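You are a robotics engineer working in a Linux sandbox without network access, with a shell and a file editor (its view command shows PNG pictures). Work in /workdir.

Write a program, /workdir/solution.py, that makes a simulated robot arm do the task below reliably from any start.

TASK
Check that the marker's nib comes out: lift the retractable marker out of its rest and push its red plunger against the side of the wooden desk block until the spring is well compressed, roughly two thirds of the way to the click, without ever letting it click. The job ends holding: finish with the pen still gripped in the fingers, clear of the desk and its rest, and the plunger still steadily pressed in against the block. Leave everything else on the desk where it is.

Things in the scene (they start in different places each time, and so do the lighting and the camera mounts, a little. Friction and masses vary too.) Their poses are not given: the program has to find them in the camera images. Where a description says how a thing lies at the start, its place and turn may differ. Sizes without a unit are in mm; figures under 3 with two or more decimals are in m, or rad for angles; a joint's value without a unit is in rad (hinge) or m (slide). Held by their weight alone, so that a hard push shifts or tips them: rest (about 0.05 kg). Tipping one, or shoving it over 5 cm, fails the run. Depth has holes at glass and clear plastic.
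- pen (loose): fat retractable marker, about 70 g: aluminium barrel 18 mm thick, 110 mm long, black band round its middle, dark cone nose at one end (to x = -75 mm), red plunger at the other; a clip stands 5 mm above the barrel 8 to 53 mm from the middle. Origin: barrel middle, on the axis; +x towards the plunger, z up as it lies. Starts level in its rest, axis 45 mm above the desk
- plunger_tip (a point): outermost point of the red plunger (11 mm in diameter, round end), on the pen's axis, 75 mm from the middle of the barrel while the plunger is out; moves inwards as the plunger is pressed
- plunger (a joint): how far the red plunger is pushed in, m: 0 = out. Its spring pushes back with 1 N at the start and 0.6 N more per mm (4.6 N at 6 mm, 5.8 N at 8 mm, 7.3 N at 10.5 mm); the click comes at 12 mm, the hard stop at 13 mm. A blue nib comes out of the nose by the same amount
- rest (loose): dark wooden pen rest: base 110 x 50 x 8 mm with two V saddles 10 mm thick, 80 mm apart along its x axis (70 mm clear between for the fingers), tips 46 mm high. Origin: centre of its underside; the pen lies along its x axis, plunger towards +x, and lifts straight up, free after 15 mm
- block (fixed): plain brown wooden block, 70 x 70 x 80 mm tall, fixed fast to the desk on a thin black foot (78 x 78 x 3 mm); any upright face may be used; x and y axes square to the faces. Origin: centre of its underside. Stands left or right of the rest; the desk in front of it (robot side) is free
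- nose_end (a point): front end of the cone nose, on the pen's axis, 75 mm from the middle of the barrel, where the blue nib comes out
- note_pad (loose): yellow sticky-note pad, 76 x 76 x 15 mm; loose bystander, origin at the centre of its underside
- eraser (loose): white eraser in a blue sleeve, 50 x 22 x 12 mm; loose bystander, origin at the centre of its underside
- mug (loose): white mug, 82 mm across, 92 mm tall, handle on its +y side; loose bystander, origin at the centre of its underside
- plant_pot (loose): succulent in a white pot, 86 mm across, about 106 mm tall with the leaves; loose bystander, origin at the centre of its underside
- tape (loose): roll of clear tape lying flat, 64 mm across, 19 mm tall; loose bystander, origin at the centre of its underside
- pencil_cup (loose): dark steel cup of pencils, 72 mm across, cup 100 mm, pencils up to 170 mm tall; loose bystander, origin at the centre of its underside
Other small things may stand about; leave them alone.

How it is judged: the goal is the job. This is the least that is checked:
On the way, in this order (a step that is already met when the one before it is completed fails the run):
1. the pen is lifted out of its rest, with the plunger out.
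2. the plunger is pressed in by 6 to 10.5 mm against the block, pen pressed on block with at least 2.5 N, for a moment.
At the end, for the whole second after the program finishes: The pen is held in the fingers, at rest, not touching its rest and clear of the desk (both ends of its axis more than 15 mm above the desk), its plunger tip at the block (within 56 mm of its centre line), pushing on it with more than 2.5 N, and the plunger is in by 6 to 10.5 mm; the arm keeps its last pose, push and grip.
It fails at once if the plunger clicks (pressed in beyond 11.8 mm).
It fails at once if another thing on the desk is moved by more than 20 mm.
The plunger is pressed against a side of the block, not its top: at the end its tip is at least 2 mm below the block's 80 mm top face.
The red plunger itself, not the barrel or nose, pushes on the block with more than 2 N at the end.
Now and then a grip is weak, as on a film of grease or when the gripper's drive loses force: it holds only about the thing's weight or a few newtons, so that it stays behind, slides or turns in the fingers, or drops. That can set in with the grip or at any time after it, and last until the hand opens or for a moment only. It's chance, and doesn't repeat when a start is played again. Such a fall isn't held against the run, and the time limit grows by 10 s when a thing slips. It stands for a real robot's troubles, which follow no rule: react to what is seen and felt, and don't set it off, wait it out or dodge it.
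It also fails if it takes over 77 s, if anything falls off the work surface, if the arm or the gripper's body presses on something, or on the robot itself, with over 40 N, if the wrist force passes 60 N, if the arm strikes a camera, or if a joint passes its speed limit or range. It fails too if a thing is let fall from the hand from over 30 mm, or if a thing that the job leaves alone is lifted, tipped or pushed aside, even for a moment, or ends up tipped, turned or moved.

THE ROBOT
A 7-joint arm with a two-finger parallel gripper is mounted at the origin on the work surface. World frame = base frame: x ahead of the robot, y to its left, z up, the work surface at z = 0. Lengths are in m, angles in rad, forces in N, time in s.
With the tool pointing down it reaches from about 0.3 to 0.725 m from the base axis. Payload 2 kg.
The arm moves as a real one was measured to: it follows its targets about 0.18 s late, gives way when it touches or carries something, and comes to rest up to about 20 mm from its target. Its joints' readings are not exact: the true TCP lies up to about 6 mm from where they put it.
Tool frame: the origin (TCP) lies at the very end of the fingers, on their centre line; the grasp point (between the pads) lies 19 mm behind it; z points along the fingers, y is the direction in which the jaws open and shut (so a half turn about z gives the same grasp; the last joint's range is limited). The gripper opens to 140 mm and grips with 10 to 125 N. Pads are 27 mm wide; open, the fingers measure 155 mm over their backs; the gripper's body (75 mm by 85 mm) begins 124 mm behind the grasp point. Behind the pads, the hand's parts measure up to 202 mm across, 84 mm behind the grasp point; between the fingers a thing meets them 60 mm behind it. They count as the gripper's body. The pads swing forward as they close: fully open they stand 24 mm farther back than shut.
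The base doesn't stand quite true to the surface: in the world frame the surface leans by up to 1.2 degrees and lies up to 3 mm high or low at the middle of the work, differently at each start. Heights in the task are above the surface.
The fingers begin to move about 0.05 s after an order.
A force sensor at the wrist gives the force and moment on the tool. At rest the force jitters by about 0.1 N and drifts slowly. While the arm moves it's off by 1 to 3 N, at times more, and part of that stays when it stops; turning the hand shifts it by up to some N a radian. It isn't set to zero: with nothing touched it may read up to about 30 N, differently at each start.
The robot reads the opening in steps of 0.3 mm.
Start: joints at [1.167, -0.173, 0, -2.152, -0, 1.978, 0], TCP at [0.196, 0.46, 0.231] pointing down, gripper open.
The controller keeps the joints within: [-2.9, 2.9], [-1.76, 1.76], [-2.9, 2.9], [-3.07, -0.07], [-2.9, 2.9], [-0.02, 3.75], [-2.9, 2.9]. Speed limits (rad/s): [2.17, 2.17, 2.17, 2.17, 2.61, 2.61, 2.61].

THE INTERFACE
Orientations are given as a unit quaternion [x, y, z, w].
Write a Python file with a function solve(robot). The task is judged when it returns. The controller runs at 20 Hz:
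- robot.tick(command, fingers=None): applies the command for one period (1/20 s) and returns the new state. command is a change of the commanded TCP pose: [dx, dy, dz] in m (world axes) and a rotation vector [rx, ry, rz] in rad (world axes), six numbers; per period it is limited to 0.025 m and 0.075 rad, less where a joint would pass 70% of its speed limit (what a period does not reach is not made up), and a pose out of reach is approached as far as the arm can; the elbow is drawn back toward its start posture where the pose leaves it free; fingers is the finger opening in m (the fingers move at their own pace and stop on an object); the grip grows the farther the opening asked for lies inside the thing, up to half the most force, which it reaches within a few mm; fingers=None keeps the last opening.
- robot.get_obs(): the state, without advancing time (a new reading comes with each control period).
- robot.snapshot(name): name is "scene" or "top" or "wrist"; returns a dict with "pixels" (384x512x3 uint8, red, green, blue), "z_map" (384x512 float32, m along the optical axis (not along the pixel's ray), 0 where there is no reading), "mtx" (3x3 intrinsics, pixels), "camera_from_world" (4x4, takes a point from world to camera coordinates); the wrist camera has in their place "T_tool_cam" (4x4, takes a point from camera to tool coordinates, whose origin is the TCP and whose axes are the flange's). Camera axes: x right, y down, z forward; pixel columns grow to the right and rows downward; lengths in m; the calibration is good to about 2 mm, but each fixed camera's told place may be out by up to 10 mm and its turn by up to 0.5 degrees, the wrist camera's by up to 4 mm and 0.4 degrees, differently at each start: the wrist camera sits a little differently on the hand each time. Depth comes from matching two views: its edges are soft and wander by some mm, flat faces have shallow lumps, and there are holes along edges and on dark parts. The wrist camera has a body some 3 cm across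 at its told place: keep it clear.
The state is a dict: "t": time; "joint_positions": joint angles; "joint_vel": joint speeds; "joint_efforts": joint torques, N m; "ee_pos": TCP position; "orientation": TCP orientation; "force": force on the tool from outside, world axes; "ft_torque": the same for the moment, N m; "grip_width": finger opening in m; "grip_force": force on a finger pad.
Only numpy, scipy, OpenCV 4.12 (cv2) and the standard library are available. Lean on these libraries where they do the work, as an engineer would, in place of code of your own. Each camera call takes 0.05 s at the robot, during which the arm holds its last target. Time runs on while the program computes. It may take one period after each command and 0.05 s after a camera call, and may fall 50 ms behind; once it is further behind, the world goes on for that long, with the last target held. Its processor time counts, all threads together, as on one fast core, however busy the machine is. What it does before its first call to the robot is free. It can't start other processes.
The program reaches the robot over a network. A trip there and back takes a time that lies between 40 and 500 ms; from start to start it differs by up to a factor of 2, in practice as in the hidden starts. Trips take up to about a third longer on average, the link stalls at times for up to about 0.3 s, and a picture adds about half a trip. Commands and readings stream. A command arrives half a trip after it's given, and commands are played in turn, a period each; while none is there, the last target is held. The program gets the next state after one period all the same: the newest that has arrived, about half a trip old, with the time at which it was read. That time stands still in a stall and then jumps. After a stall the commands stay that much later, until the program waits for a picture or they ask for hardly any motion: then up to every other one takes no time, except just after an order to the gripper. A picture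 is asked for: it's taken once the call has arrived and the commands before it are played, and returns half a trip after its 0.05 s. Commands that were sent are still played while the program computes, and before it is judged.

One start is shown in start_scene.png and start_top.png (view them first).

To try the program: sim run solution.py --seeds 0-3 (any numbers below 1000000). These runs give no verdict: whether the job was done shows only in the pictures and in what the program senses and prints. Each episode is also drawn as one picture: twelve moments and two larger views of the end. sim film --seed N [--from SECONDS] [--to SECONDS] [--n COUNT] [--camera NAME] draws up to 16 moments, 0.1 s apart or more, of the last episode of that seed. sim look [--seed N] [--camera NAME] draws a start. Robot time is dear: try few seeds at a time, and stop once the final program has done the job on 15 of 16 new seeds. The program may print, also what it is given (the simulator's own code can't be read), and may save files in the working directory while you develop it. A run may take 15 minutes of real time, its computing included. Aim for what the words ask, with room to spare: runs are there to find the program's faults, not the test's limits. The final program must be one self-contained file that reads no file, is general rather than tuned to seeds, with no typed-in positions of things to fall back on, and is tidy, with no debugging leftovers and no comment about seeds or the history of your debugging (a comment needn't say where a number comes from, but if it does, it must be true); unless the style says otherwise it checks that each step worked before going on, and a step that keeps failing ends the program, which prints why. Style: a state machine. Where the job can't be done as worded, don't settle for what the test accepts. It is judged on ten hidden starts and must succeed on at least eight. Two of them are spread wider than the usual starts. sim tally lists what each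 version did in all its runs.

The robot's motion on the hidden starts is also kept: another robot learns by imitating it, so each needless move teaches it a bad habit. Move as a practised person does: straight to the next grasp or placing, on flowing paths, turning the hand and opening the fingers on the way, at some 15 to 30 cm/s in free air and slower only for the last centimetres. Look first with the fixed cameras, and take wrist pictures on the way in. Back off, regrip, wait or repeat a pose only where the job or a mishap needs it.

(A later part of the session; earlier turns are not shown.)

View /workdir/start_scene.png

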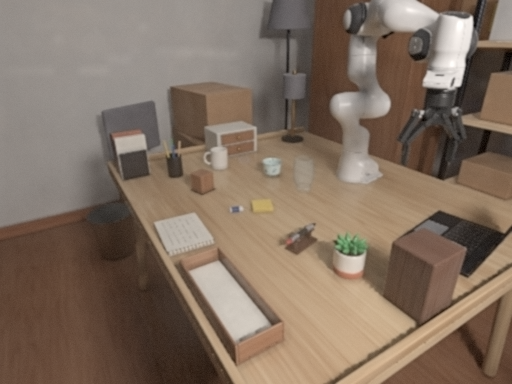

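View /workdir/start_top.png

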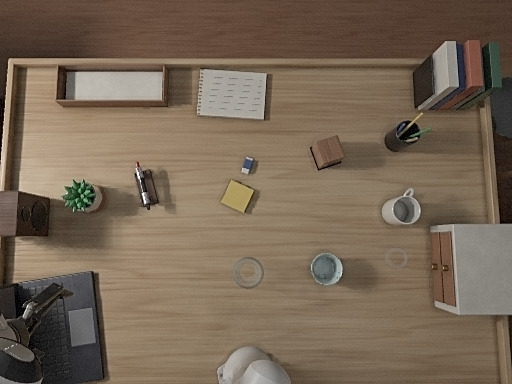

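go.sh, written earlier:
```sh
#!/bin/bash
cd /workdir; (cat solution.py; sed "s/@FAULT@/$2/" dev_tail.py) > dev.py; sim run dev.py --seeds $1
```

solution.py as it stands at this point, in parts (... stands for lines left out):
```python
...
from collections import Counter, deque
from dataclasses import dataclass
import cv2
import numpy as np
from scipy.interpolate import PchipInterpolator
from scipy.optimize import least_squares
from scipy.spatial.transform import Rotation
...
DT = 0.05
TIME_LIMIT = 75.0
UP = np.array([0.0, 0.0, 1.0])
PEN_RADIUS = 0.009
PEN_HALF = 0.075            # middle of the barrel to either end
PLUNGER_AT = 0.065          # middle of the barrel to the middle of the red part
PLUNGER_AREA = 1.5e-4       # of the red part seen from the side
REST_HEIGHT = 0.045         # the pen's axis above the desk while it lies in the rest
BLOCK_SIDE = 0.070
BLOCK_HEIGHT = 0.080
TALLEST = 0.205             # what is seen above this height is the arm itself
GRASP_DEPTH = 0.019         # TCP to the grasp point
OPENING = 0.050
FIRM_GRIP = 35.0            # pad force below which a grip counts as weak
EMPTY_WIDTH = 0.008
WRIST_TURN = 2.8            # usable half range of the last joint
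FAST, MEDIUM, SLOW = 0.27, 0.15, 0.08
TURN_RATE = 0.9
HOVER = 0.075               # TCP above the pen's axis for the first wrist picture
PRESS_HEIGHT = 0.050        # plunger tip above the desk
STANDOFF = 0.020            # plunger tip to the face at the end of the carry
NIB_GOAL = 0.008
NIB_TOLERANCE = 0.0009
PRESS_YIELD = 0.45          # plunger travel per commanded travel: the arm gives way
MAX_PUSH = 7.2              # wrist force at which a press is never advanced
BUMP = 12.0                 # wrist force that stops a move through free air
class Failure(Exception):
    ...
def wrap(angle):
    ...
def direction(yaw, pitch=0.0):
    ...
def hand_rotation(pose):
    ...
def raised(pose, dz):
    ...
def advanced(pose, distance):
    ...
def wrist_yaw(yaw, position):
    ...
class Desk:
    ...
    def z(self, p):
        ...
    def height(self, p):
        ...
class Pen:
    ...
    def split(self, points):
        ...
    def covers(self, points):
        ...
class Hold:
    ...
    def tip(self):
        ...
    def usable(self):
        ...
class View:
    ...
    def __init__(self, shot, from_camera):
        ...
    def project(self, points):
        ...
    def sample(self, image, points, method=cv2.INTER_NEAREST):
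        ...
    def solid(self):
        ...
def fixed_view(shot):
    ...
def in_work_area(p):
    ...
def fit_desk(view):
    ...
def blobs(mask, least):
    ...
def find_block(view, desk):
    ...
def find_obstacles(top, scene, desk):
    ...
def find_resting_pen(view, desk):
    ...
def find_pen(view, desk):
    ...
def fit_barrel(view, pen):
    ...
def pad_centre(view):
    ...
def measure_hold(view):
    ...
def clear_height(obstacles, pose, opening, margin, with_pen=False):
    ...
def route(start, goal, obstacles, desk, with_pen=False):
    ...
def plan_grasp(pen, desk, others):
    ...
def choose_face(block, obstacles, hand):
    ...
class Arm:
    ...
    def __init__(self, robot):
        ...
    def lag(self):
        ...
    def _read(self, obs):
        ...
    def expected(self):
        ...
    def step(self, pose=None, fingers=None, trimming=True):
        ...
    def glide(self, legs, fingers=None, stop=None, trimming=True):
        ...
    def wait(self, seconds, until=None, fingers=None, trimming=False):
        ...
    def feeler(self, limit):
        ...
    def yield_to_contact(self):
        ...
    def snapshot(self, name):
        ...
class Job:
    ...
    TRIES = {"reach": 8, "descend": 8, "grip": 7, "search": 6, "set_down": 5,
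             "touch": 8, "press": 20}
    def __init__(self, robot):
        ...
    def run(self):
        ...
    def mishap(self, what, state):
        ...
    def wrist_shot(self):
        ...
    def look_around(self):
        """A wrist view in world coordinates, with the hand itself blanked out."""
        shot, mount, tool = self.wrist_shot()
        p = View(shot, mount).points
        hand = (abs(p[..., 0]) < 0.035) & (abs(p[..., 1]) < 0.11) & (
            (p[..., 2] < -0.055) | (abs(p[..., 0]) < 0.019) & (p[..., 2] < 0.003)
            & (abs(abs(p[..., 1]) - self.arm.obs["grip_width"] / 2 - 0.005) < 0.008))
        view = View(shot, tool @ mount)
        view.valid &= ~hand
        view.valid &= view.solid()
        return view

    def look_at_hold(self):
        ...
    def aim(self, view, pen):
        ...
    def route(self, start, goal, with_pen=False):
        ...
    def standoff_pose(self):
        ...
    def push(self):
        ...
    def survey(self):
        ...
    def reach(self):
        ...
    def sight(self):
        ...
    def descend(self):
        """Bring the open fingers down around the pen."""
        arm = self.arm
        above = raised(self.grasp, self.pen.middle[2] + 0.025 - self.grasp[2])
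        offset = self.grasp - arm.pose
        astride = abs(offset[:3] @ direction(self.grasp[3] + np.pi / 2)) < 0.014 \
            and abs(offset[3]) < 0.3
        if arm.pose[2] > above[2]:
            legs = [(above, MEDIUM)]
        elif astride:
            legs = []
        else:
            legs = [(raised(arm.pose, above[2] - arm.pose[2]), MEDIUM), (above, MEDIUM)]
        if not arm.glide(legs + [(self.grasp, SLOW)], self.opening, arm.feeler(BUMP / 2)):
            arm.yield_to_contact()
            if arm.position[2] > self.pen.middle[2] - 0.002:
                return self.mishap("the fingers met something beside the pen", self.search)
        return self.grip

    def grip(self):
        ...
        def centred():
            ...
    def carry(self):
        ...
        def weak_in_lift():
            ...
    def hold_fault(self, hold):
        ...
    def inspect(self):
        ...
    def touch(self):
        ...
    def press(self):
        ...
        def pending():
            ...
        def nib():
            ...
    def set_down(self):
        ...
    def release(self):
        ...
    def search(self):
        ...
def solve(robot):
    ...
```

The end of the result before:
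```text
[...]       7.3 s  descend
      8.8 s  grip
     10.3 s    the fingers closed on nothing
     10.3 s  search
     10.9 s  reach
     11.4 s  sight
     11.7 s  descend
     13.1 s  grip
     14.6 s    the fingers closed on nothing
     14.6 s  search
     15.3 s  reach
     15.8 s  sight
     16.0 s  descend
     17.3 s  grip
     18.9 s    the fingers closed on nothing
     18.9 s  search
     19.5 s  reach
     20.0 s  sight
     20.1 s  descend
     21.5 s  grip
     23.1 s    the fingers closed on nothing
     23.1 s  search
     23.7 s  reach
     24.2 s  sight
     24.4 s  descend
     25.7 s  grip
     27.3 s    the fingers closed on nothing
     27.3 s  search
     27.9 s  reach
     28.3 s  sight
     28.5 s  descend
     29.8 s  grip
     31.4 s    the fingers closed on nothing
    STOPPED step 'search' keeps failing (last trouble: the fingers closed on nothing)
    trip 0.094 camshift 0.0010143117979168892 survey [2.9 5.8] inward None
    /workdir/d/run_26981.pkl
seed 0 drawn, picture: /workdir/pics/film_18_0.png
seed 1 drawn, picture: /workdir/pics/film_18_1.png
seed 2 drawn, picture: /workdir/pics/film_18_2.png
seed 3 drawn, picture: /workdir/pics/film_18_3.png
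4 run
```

```bash
cd /workdir; cat > l.py <<'E'
import pickle,numpy as np,sys
np.set_printoptions(precision=1,suppress=True,linewidth=200)
log,pics=pickle.load(open(f'd/run_{sys.argv[1]}.pkl','rb'));t0,t1=map(float,sys.argv[2:4]);st=int(sys.argv[4]) if len(sys.argv)>4 else 2
pn={p[3] for p in pics}
for i,(p,tr,o) in enumerate(log):
    if t0<=o['t']<=t1:
        if i in pn: print('  pic')
        if i%st==0: print(round(o['t'],2),p[:3]*1e3,np.degrees(p[3:]),'trim',tr*1e3,'err',(o['ee_pos']-p[:3])*1e3,'F',o['force']-log[0][2]['force'],round(o['grip_width']*1e3,1),round(o['grip_force']))
E
python3 l.py 30004 2 6.2
python3 - <<'E'
import pickle
from solution import *
np.set_printoptions(precision=1,suppress=True,linewidth=200)
log,pics=pickle.load(open('d/run_30004.pkl','rb'))
n,s,b,_=pics[2]
T=np.eye(4);T[:3,:3]=Rotation.from_quat(b['orientation']).as_matrix();T[:3,3]=b['ee_pos']
v=View(s,T@s['T_tool_cam']);P=View(s,s['T_tool_cam']).points;dk=fit_desk(v);pen=find_pen(v,dk)
m=v.solid()&(dk.height(v.points)>.06)&(P[...,2]>-.055)&(abs(P[...,0])<.035)
q=P[m]*1e3;print(len(q));print(q[::max(1,len(q)//60)])
E
```

```text
2.03 [423.1 135.6 181.9] [47.2  0. ] trim [-0.5 -1.   1.3] err [-53.4  70.7  12. ] F [ 1.9  1.  -0.1] 49.9 0
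2.12 [438.5 113.6 178.6] [45.9  0. ] trim [-0.3 -0.8  1.2] err [-56.3  72.5  13.4] F [-0.9  0.6  0.3] 49.9 0
2.22 [453.8  91.7 175.4] [44.5  0. ] trim [ 0.1 -0.5  0.9] err [-59.4  74.7  14.8] F [-1.2 -0.9  0.8] 49.9 0
2.33 [469.2  69.7 172.2] [43.2  0. ] trim [ 0.6 -0.2  0.6] err [-61.1  73.5  13.8] F [0.4 1.8 0.9] 49.9 0
2.42 [484.6  47.8 168.9] [41.9  0. ] trim [1.2 0.3 0.5] err [-63.8  73.9  12.5] F [ 0.1  0.3 -1.4] 49.9 0
2.53 [499.9  25.8 165.7] [40.5  0. ] trim [1.9 0.8 0.5] err [-63.7  71.7  11.8] F [-3.  -0.3  0.1] 49.9 0
2.62 [515.3   3.8 162.5] [39.2  0. ] trim [2.7 1.4 0.5] err [-66.4  74.6  12.5] F [-0.1 -0.3 -0.5] 49.9 0
2.73 [530.7 -18.1 159.2] [37.9  0. ] trim [3.5 1.9 0.5] err [-65.2  73.   12.7] F [ 1.3  1.3 -2. ] 49.9 0
2.83 [545.  -38.6 155.2] [36.6  0. ] trim [4.2 2.5 0.4] err [-64.3  72.9  13.9] F [-0.2  1.1  0.2] 49.9 0
2.92 [554.6 -52.2 147.5] [35.8  0. ] trim [4.9 3.  0.2] err [-58.5  66.1  18.8] F [ 2.  -0.2 -0.3] 49.9 0
3.02 [557.8 -56.9 136.1] [35.5  0. ] trim [5.5 3.4 0.1] err [-46.2  50.5  27.4] F [ 0.  -1.8  2.4] 49.9 0
3.13 [558.1 -57.3 126.9] [35.5  0. ] trim [6.  3.8 0.1] err [-30.3  29.7  32.5] F [ 0.5 -0.6  0.5] 49.9 0
3.22 [558.1 -57.3 123.7] [35.5  0. ] trim [6.7 4.  0.5] err [-19.6  15.9  30.3] F [ 0.4 -2.5  1.6] 49.9 0
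3.33 [558.1 -57.3 123.5] [35.5  0. ] trim [7.8 3.6 1.1] err [-10.5   4.2  19.3] F [ 2.3 -2.7 -0.1] 49.9 0
  pic
3.67 [557.6 -57.7 122.6] [35.5  0. ] trim [9.  2.9 1.8] err [-3.7  4.7 -3.5] F [ 0.1  0.  -0.7] 49.9 0
3.77 [554.7 -60.  118.1] [35.5  0. ] trim [9.7 1.8 2.7] err [0.7 6.7 2.3] F [ 0.5 -0.3  0.1] 49.9 0
3.85 [548.7 -64.7 108.8] [35.6  0. ] trim [9.9 1.2 3.1] err [ 7.6 10.8 12.4] F [ 0.6 -0.1  0.1] 49.9 0
3.97 [541.4 -70.4  97.3] [35.7  0. ] trim [9.8 0.9 3.1] err [15.4 15.7 24.2] F [ 0.   0.3 -0.4] 49.9 0
4.08 [534.7 -75.8  87.3] [35.8  0. ] trim [9.7 0.8 3. ] err [21.6 18.6 33.1] F [1.  0.3 1.2] 49.9 0
4.18 [530.3 -79.3  83.7] [35.9  0. ] trim [9.6 0.9 2.9] err [23.9 16.6 31. ] F [ 1.3 -1.   1. ] 49.9 0
4.28 [528.9 -80.4  87.6] [35.9  0. ] trim [9.3 1.2 2.9] err [20.6 11.5 17.8] F [ 1.1 -0.3  1.2] 49.9 0
4.38 [528.8 -80.5  92.9] [35.9  0. ] trim [8.9 1.7 2.9] err [13.6  5.1  1.2] F [-0.9  0.8 -0.8] 49.9 0
4.47 [528.8 -80.5  95.3] [35.9  0. ] trim [8.5 2.1 2.8] err [ 7.5  1.  -8.5] F [ 0.1  0.2 -1.8] 49.9 0
4.58 [528.8 -80.5  95.6] [35.9  0. ] trim [7.9 2.3 2.5] err [  5.7  -0.1 -10.3] F [ 0.7 -0.5 -0.5] 49.9 0
  pic
4.89 [529.1 -80.8  95.6] [35.9  0. ] trim [6.3 1.6 3.1] err [ 9.3  4.7 -3.3] F [ 0.5 -0.   0.1] 49.9 0
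4.98 [529.1 -80.8  95.6] [35.9  0. ] trim [4.  0.5 3.8] err [ 9.6  4.7 -2.5] F [ 0.5  0.  -0.1] 49.9 0
5.09 [529.1 -80.8  95.6] [35.9  0. ] trim [ 2.2 -0.2  4.1] err [ 9.6  4.5 -2.5] F [ 0.2  0.1 -0.4] 49.9 0
5.18 [529.1 -80.8  95.6] [35.9  0. ] trim [ 1.3 -0.6  4.3] err [ 9.3  3.8 -2.5] F [ 0.4 -0.5 -0.5] 49.9 0
5.28 [529.1 -80.8  95.6] [35.9  0. ] trim [ 0.7 -0.7  4.5] err [ 8.2  2.7 -2.4] F [ 0.7 -0.3 -0.4] 49.9 0
5.38 [529.1 -80.8  95.6] [35.9  0. ] trim [-0.  -0.8  4.8] err [ 6.7  1.6 -2.1] F [ 0.3  0.2 -0.3] 49.9 0
5.49 [529.1 -80.8  95.6] [35.9  0. ] trim [-0.9 -0.9  5.1] err [ 5.4  1.1 -1.6] F [ 0.3 -0.3  0.2] 49.9 0
5.59 [529.1 -80.8  95.6] [35.9  0. ] trim [-1.7 -1.1  5.3] err [ 4.5  1.1 -1.2] F [0.1 0.2 0. ] 49.9 0
5.67 [529.1 -80.8  95.6] [35.9  0. ] trim [-2.2 -1.3  5.4] err [ 3.8  1.2 -0.9] F [0.7 0.  0. ] 49.9 0
5.78 [529.1 -80.8  95.6] [35.9  0. ] trim [-2.5 -1.4  5.4] err [ 3.   1.3 -0.5] F [ 0.6 -0.4  0.1] 49.9 0
5.89 [529.1 -80.8  95.6] [35.9  0. ] trim [-2.5 -1.4  5.4] err [ 2.1  1.2 -0.3] F [ 0.5 -0.3  0. ] 45.9 0
5.99 [529.1 -80.8  95.6] [35.9  0. ] trim [-2.5 -1.4  5.4] err [ 1.5  1.1 -0.2] F [ 0.7  0.2 -0.1] 21.4 0
6.09 [529.1 -80.8  95.6] [35.9  0. ] trim [-2.5 -1.4  5.4] err [ 1.1  1.  -0.1] F [ 0.6  0.2 -0.3] 0.6 0
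6.18 [529.1 -80.8  97.5] [35.9  0. ] trim [-2.6 -1.6  5.4] err [ 0.8  1.  -2. ] F [ 0.4  0.1 -0.1] 0.0 0
1003
[[ -7.9  33.4  10. ]
 [-11.2  28.3  -6. ]
 [-11.9  29.9 -12. ]
 [-11.9 -31.1 -11.7]
 [-12.2 -25.9 -16. ]
 [-11.5  25.7 -16.3]
 [-11.7  29.  -19.9]
 [-11.9 -31.2 -20.4]
 [-12.  -25.6 -23.5]
 [-11.4  25.6 -24.1]
 [-11.8  30.1 -28.2]
 [-12.3 -26.8 -29.8]
 [-11.   25.3 -27.8]
 [ -9.  -33.4 -21. ]
 [ -8.8 -25.1 -22.7]
 [-11.8  28.6 -35.4]
 [-11.7 -26.7 -35.3]
 [-12.1  26.1 -38.9]
 [-11.9 -28.2 -38.3]
 [-10.5  25.1 -36.1]
 [-11.6 -29.3 -39.6]
 [ -8.5  24.9 -31.7]
 [-11.6 -29.7 -41.7]
 [ -8.2  24.8 -33.2]
 [-12.  -28.3 -45.4]
 [-11.6  24.6 -46.4]
 [-12.  -26.  -47.6]
 [-11.7  26.9 -48.7]
 [ -8.6 -24.9 -38.9]
 [-11.8  28.5 -51. ]
 [ -5.  -24.9 -30. ]
 [ -9.9 -33.  -45.2]
 [  0.6 -24.9 -15.1]
 [-12.3 -29.2 -54.4]
 [  7.1 -25.7   2.2]
 [-11.1  25.  -54.9]
 [ -8.  -25.2 -45.4]
 [ -3.6 -25.  -34.5]
 [  4.6 -24.5 -12.7]
 [ -3.5  25.  -38.3]
 [ -7.5 -35.9 -50.1]
 [ -5.3 -24.7 -45.5]
 [  3.4 -24.7 -23. ]
 [  6.4  25.2 -16.8]
 [ -5.4  24.8 -51.7]
 [ -6.4 -25.2 -54.2]
 [  2.5 -24.9 -31.8]
 [  7.9 -24.6 -19.2]
 [ 13.3  25.5  -6.8]
 [  6.1  24.9 -28.1]
 [  2.4  25.  -40. ]
 [ -1.6  24.9 -52.1]
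 [  1.1  24.9 -46.9]
 [  7.4  25.2 -32.5]
 [ 12.1 -25.  -22.5]
 [  6.8 -24.8 -37.7]
 [  1.8 -25.2 -51.9]
 [ 14.   26.  -25.6]
 [  3.7 -25.2 -52.3]
 [  5.3 -25.3 -51.7]
 [  6.6  24.9 -53.4]
 [ 10.  -25.3 -48.7]
 [ 10.6 -25.2 -53.6]]
```

```bash
cd /workdir; python3 - <<'E'
s=open('solution.py').read()
s=s.replace('''        view = View(shot, tool @ mount)
        view.valid &= ~hand
        view.valid &= view.solid()
''','''        view = View(shot, tool @ mount)
        hand = cv2.dilate((hand & view.valid).astype(np.uint8), np.ones((7, 7), np.uint8))
        view.valid = view.solid() & (hand == 0)
''')
s=s.replace("above = raised(self.grasp, self.pen.middle[2] + 0.025 - self.grasp[2])","above = raised(self.grasp, max(0.0, self.pen.middle[2] + 0.025 - self.grasp[2]))")
open('solution.py','w').write(s)
E
python3 - <<'E'
import pickle,glob
from solution import *
np.set_printoptions(precision=1,suppress=True,linewidth=200)
for f in glob.glob('d/run_*'):
  log,pics=pickle.load(open(f,'rb'))
  for n,s,b,_ in pics[2:8]:
    T=np.eye(4);T[:3,:3]=Rotation.from_quat(b['orientation']).as_matrix();T[:3,3]=b['ee_pos']
    j=Job.__new__(Job);j.camera_shift=None;j.surveyed_pen=None
    class A: obs=b; snapshot=lambda *_:(s,T)
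    j.arm=A();v=j.look_around();j.desk=fit_desk(v);pen=find_pen(v,j.desk)
    if pen: j.aim(v,pen);print(f,(j.grasp[:3]-pen.middle)*1e3,j.opening)
    else: print(None)
E
./go.sh 0-0
```

```text
d/run_8367.pkl [  0.    0.  -12.4] 0.05
d/run_8367.pkl [  0.   0. -19.] 0.05
d/run_8367.pkl [  0.   0. -19.] 0.05
d/run_8367.pkl [  0.    0.  -13.5] 0.05
d/run_8367.pkl [  0.   0. -19.] 0.05
d/run_8367.pkl [  0.   0. -19.] 0.05
d/run_30004.pkl [  0.    0.  -12.4] 0.05
d/run_30004.pkl [  0.   0. -19.] 0.05
d/run_30004.pkl [  0.    0.  -15.2] 0.05
d/run_30004.pkl [  0.   0. -19.] 0.05
d/run_30004.pkl [  0.    0.  -12.9] 0.05
d/run_30004.pkl [  0.   0. -19.] 0.05
d/run_2080.pkl [  0.   0. -19.] 0.05
d/run_2080.pkl [  0.   0. -19.] 0.05
d/run_2080.pkl [  0.   0. -19.] 0.05
d/run_2080.pkl [  0.   0. -16.] 0.05
d/run_2080.pkl [  0.   0. -19.] 0.05
d/run_2080.pkl [  0.   0. -13.] 0.05
d/run_26981.pkl [  0.   0. -19.] 0.05
d/run_26981.pkl [  0.    0.  -15.4] 0.05
d/run_26981.pkl [  0.   0. -19.] 0.05
d/run_26981.pkl [  0.    0.  -12.1] 0.05
d/run_26981.pkl [  0.    0.  -12.8] 0.05
d/run_26981.pkl [  0.   0. -19.] 0.05
seed 0: ran (12.69 s)
  peaks (forces smoothed over 0.04 s; joint_speed as a share of its limit): {'wrist_N': 6.56, 'joint_speed': 0.53}
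  printed:
      0.0 s  survey
      0.4 s  reach
      3.3 s  sight
      3.6 s  descend
      4.7 s  grip
      5.4 s  carry
      8.1 s  inspect
      8.3 s  touch
      9.5 s  press
      9.8 s    nib out 1.8 mm, push 3.4 N
     11.1 s  press
     11.3 s    nib out 7.5 mm, push 6.5 N
    DONE
    trip 0.122 camshift 0.0002535879611968994 survey [-3.4 -4.4] inward -0.6153806278262444
    hold [-3.7 -0.  -6.1] 2.1 contact err 1.0
    /workdir/d/run_30004.pkl
seed 0 drawn, picture: /workdir/pics/film_19_0.png
1 run
```

```bash
cd /workdir; python3 l.py 30004 3 12
```

View /workdir/pics/film_19_0.png

```text
3.02 [557.8 -56.9 136.1] [35.5  0. ] trim [5.5 3.4 0.1] err [-46.2  50.5  27.4] F [ 0.  -1.8  2.4] 49.9 0
3.13 [558.1 -57.3 126.9] [35.5  0. ] trim [6.  3.8 0.1] err [-30.3  29.7  32.5] F [ 0.5 -0.6  0.5] 49.9 0
3.22 [558.1 -57.3 123.7] [35.5  0. ] trim [6.7 4.  0.5] err [-19.6  15.9  30.3] F [ 0.4 -2.5  1.6] 49.9 0
3.33 [558.1 -57.3 123.5] [35.5  0. ] trim [7.8 3.6 1.1] err [-10.5   4.2  19.3] F [ 2.3 -2.7 -0.1] 49.9 0
  pic
3.67 [558.  -57.4 122.4] [35.5  0. ] trim [9.  2.9 1.8] err [-4.2  4.4 -3.3] F [ 0.1  0.  -0.7] 49.9 0
3.77 [557.6 -57.9 116.6] [35.6  0. ] trim [9.7 1.8 2.7] err [-2.2  4.6  3.8] F [ 0.5 -0.3  0.1] 49.9 0
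3.85 [556.7 -59.1 104.7] [35.7  0. ] trim [9.9 1.2 3. ] err [-0.4  5.2 16.5] F [ 0.7 -0.2  0. ] 49.9 0
3.97 [555.7 -60.4  90.4] [35.8  0. ] trim [9.8 0.9 3. ] err [ 1.2  6.  31.2] F [ 0.2  0.1 -0. ] 49.9 0
4.08 [555.  -61.3  78. ] [35.9  0. ] trim [9.8 0.8 2.9] err [ 2.3  5.8 41.8] F [ 0.3 -0.1  1.2] 49.9 0
4.18 [554.7 -61.6  68.3] [35.9  0. ] trim [9.7 0.7 2.9] err [ 4.6  4.3 44.4] F [ 0.9 -1.2  1.1] 49.9 0
4.28 [554.7 -61.7  60.1] [35.9  0. ] trim [9.3 0.7 2.9] err [ 5.3  2.6 41.4] F [ 0.9 -0.4  1.3] 49.9 0
4.38 [554.7 -61.7  52.2] [35.9  0. ] trim [8.8 0.7 2.9] err [ 4.6  0.8 34.8] F [-0.8  1.  -0.3] 49.9 0
4.47 [554.7 -61.7  45.2] [35.9  0. ] trim [8.3 0.8 2.8] err [ 3.8 -0.2 28.7] F [ 0.8  0.7 -1.3] 49.9 0
4.58 [554.7 -61.7  41.1] [35.9  0. ] trim [7.9 0.9 2.8] err [ 3.4 -0.5 22.5] F [ 0.5  0.2 -1. ] 49.9 0
4.67 [554.7 -61.7  39.9] [35.9  0. ] trim [7.5 0.9 2.7] err [ 3.2 -0.3 15.6] F [ 0.3 -0.9 -0.4] 49.9 0
  pic
4.99 [554.5 -61.3  39.9] [35.9  0. ] trim [7.2 0.9 2.7] err [ 2.3 -0.   2.6] F [ 0.6 -0.  -0.5] 49.9 0
5.1 [554.5 -61.3  39.9] [35.9  0. ] trim [6.9 0.9 2.4] err [ 2.3 -0.1  2.4] F [ 0.1 -0.  -0.4] 49.9 0
5.19 [554.5 -61.3  39.9] [35.9  0. ] trim [6.9 0.9 2.4] err [ 2.4 -0.2  2.4] F [ 0.2 -0.4 -0.1] 44.2 0
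5.29 [554.5 -61.3  39.9] [35.9  0. ] trim [6.9 0.9 2.4] err [2.5 0.4 2.3] F [0.4 0.5 1.5] 19.4 2
5.38 [554.5 -61.3  40. ] [35.9  0. ] trim [6.9 0.9 2.4] err [2.9 0.7 2.4] F [-0.3 -0.4  3. ] 13.4 64
5.5 [554.5 -61.3  41.6] [35.9  0. ] trim [6.1 0.7 1.7] err [2.9 0.7 0.7] F [-0.7 -0.6  3.9] 13.4 64
5.6 [554.5 -61.3  46.5] [35.9  0. ] trim [5.5 0.5 1.2] err [ 2.9  0.8 -4.2] F [-0.5 -0.8  3.9] 13.4 64
5.68 [554.5 -61.3  54.4] [35.9  0. ] trim [5.  0.4 0.8] err [  3.    0.8 -12.1] F [-0.1 -0.7  3.5] 13.4 64
5.79 [554.5 -61.3  65.1] [35.9  0. ] trim [4.6 0.3 0.7] err [  3.    0.8 -22.7] F [ 0.1 -1.   1.6] 13.4 64
5.9 [554.  -59.5  77.9] [35.6  0. ] trim [4.3 0.2 0.8] err [  3.9  -0.7 -34.7] F [ 0.3 -0.7 -0.8] 13.4 64
6.01 [551.4 -49.3  88.1] [33.7  0. ] trim [ 3.8 -0.   0.8] err [  8.1 -10.2 -41.9] F [ 0.5  0.6 -1.1] 13.4 63
6.1 [546.2 -28.5  93.5] [29.9  0. ] trim [ 3.1 -0.3  0.9] err [ 15.9 -30.7 -41.1] F [ 1.1  0.4 -1.2] 13.4 63
6.19 [539.8  -2.8  96.7] [25.3  0. ] trim [ 2.1 -0.8  1. ] err [ 22.8 -54.4 -35.1] F [ 0.2 -1.7 -0.9] 13.4 63
6.3 [533.3  23.2  99.7] [20.5  0. ] trim [ 1.3 -1.8  1.6] err [ 28.4 -72.3 -25.1] F [-0.9 -3.4 -0.3] 13.4 63
6.39 [526.7  49.3 102.8] [15.8  0. ] trim [ 0.4 -2.4  2.5] err [ 33.6 -83.5 -18.5] F [ 0.7 -2.  -0.4] 13.4 63
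6.51 [520.2  75.3 105.8] [11.  0.] trim [-0.6 -2.8  3. ] err [ 35.  -80.4 -14.4] F [-2.3 -1.9 -1.2] 13.4 63
6.58 [513.7 101.3 108.8] [6.3 0. ] trim [-1.8 -3.2  3.2] err [ 36.2 -84.5 -14.8] F [-1.  -2.  -1.2] 13.4 63
6.7 [507.2 127.3 111.9] [1.5 0. ] trim [-3.  -3.5  3.6] err [ 33.1 -76.1 -14.6] F [ 3.5 -0.4  0.8] 13.4 63
6.8 [500.7 153.4 114.9] [-3.2  0. ] trim [-4.  -3.9  4. ] err [ 30.9 -74.5 -14.6] F [ 0.  -1.1 -1.6] 13.4 63
6.9 [494.1 179.4 117.9] [-7.9  0. ] trim [-4.9 -4.2  4.5] err [ 28.7 -74.4 -14.2] F [-0.4 -0.2  1.6] 13.4 63
6.99 [487.6 205.4 120.9] [-12.7   0. ] trim [-5.5 -4.5  4.9] err [ 27.2 -77.  -13.6] F [ 1.  -1.   0.1] 13.4 63
7.1 [481.1 231.5 123. ] [-17.4   0. ] trim [-6.  -4.7  5.3] err [ 24.5 -75.5 -11.5] F [1.5 0.  0.8] 13.4 63
7.19 [474.5 257.6 123.3] [-22.2   0. ] trim [-6.3 -4.8  5.5] err [ 22.7 -78.1  -8.7] F [0.4 0.1 1.3] 13.4 63
7.3 [468.2 282.8 119.6] [-26.8   0. ] trim [-6.4 -4.8  5.8] err [ 18.1 -76.2  -2.5] F [ 0.3 -0.5 -1.3] 13.4 63
7.4 [462.8 304.5 108.5] [-30.7   0. ] trim [-6.1 -4.8  6.1] err [ 13.5 -73.3  10.5] F [0.  0.3 1.1] 13.4 63
7.5 [459.4 319.6  92.1] [-33.5   0. ] trim [-5.5 -4.6  6.4] err [  7.2 -64.2  29.7] F [-0.1 -0.  -0.1] 13.4 63
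7.6 [459.2 325.8  77.9] [-34.9   0. ] trim [-4.6 -4.4  6.2] err [ -1.6 -47.6  44.4] F [ 0.4  0.3 -0.7] 13.4 63
7.7 [461.7 325.7  69. ] [-35.2   0. ] trim [-3.3 -4.4  5.6] err [-13.7 -28.8  47.9] F [-0.2  1.1 -0.6] 13.4 64
7.79 [464.9 323.5  62.2] [-35.3   0. ] trim [-1.4 -4.4  5.1] err [-23.4 -14.5  43.9] F [-0.3  1.4  0.6] 13.4 64
7.9 [467.4 321.7  57.1] [-35.3   0. ] trim [ 0.8 -4.3  5.1] err [-27.4  -4.6  32.4] F [-0.1  1.7  0.1] 13.4 64
8.0 [468.6 320.9  54.7] [-35.3   0. ] trim [ 2.9 -3.4  5.7] err [-25.9  -2.5  20.6] F [-1.  -0.4 -1.4] 13.4 64
8.1 [468.8 320.7  54.3] [-35.3   0. ] trim [ 4.4 -2.   6.2] err [-20.5  -5.   10.5] F [ 0.5 -0.6 -0.9] 13.4 64
  pic
8.43 [471.  319.2  54.3] [-35.3   0. ] trim [ 5.6 -0.5  6.1] err [-8.3 -5.7  2.4] F [ 0.1 -1.1 -0.8] 13.4 64
8.52 [473.2 317.6  54.3] [-35.3   0. ] trim [6.8 1.  5.4] err [-9.5 -3.2  3.1] F [ 0.2 -0.4 -0.7] 13.4 64
8.62 [475.3 316.1  54.3] [-35.3   0. ] trim [7.5 1.9 4.7] err [-10.7  -0.9   4. ] F [ 0.3 -1.4 -1.1] 13.4 63
8.72 [477.5 314.5  54.3] [-35.3   0. ] trim [7.8 2.3 4. ] err [-11.    0.9   4.5] F [ 0.3 -0.9 -0. ] 13.4 63
8.82 [479.7 313.   54.3] [-35.3   0. ] trim [8.  2.5 3.4] err [-10.2   2.2   4.5] F [ 0.4 -0.4 -1.3] 13.4 63
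8.93 [481.9 311.5  54.3] [-35.3   0. ] trim [8.1 2.8 2.9] err [-8.8  2.9  3.5] F [-0.5 -0.7 -0.5] 13.4 63
9.02 [484.1 309.9  54.3] [-35.3   0. ] trim [8.3 3.1 2.6] err [-8.7  3.5  2.6] F [ 0.2 -0.9 -0.4] 13.4 63
9.12 [486.2 308.4  54.3] [-35.3   0. ] trim [8.5 3.3 2.4] err [-8.4  3.8  1.5] F [ 0.  -1.1 -0.6] 13.4 63
9.22 [488.4 306.8  54.3] [-35.3   0. ] trim [8.6 3.4 2.3] err [-8.   4.1  0.7] F [ 0.1 -0.8 -1.2] 13.4 63
9.3 [490.6 305.3  54.3] [-35.3   0. ] trim [8.7 3.4 2.3] err [-8.3  4.8  0.4] F [ 0.3 -0.9 -1.1] 13.4 63
9.43 [492.8 303.7  54.3] [-35.3   0. ] trim [8.7 3.4 2.3] err [-7.2  4.7  0.1] F [-0.4 -0.4  0.2] 13.4 64
9.52 [495.  302.2  54.3] [-35.3   0. ] trim [8.7 3.4 2.3] err [-8.1  5.6 -0.3] F [-1.6  0.1 -0.5] 13.4 64
  pic
9.86 [496.6 301.   54.3] [-35.3   0. ] trim [8.7 3.4 2.3] err [-7.2  5.5 -1.1] F [-3.1  0.5  0.2] 13.4 64
9.97 [498.2 299.9  54.3] [-35.3   0. ] trim [8.7 3.4 2.3] err [-8.8  6.7 -1.2] F [-3.4  0.6 -0. ] 13.4 64
10.07 [499.9 298.7  54.3] [-35.3   0. ] trim [8.7 3.4 2.3] err [-10.2   7.8  -1.3] F [-3.3  1.  -0. ] 13.4 64
10.17 [501.5 297.6  54.3] [-35.3   0. ] trim [8.7 3.4 2.3] err [-11.1   8.4  -1.4] F [-3.8  1.5  0.1] 13.4 64
10.28 [502.5 296.9  54.3] [-35.3   0. ] trim [8.7 3.4 2.3] err [-11.    8.2  -1.5] F [-4.7  1.   0.5] 13.4 64
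10.38 [502.5 296.9  54.3] [-35.3   0. ] trim [8.7 3.4 2.3] err [-10.1   7.6  -1.5] F [-5.   1.3  0.7] 13.4 64
10.47 [502.5 296.9  54.3] [-35.3   0. ] trim [8.7 3.4 2.3] err [-9.6  7.4 -1.7] F [-5.   1.9  0.6] 13.4 64
10.57 [502.5 296.9  54.3] [-35.3   0. ] trim [8.7 3.4 2.3] err [-9.4  7.4 -1.9] F [-5.4  1.7  0.7] 13.4 64
10.67 [503.  296.5  54.3] [-35.3   0. ] trim [8.7 3.4 2.3] err [-9.9  7.9 -2. ] F [-4.8  2.   0.4] 13.4 64
10.76 [503.3 296.3  54.3] [-35.3   0. ] trim [8.7 3.4 2.3] err [-10.3   8.3  -2.2] F [-5.3  1.7  0.7] 13.4 64
10.88 [503.6 296.1  54.3] [-35.3   0. ] trim [8.7 3.4 2.3] err [-10.4   8.4  -2.2] F [-5.3  1.8  0.6] 13.4 64
10.95 [503.6 296.1  54.3] [-35.3   0. ] trim [8.7 3.4 2.3] err [-10.3   8.3  -2.2] F [-5.2  1.9  0.4] 13.4 64
11.07 [503.6 296.1  54.3] [-35.3   0. ] trim [8.7 3.4 2.3] err [-10.    8.1  -2.2] F [-5.5  2.   0.5] 13.4 64
```

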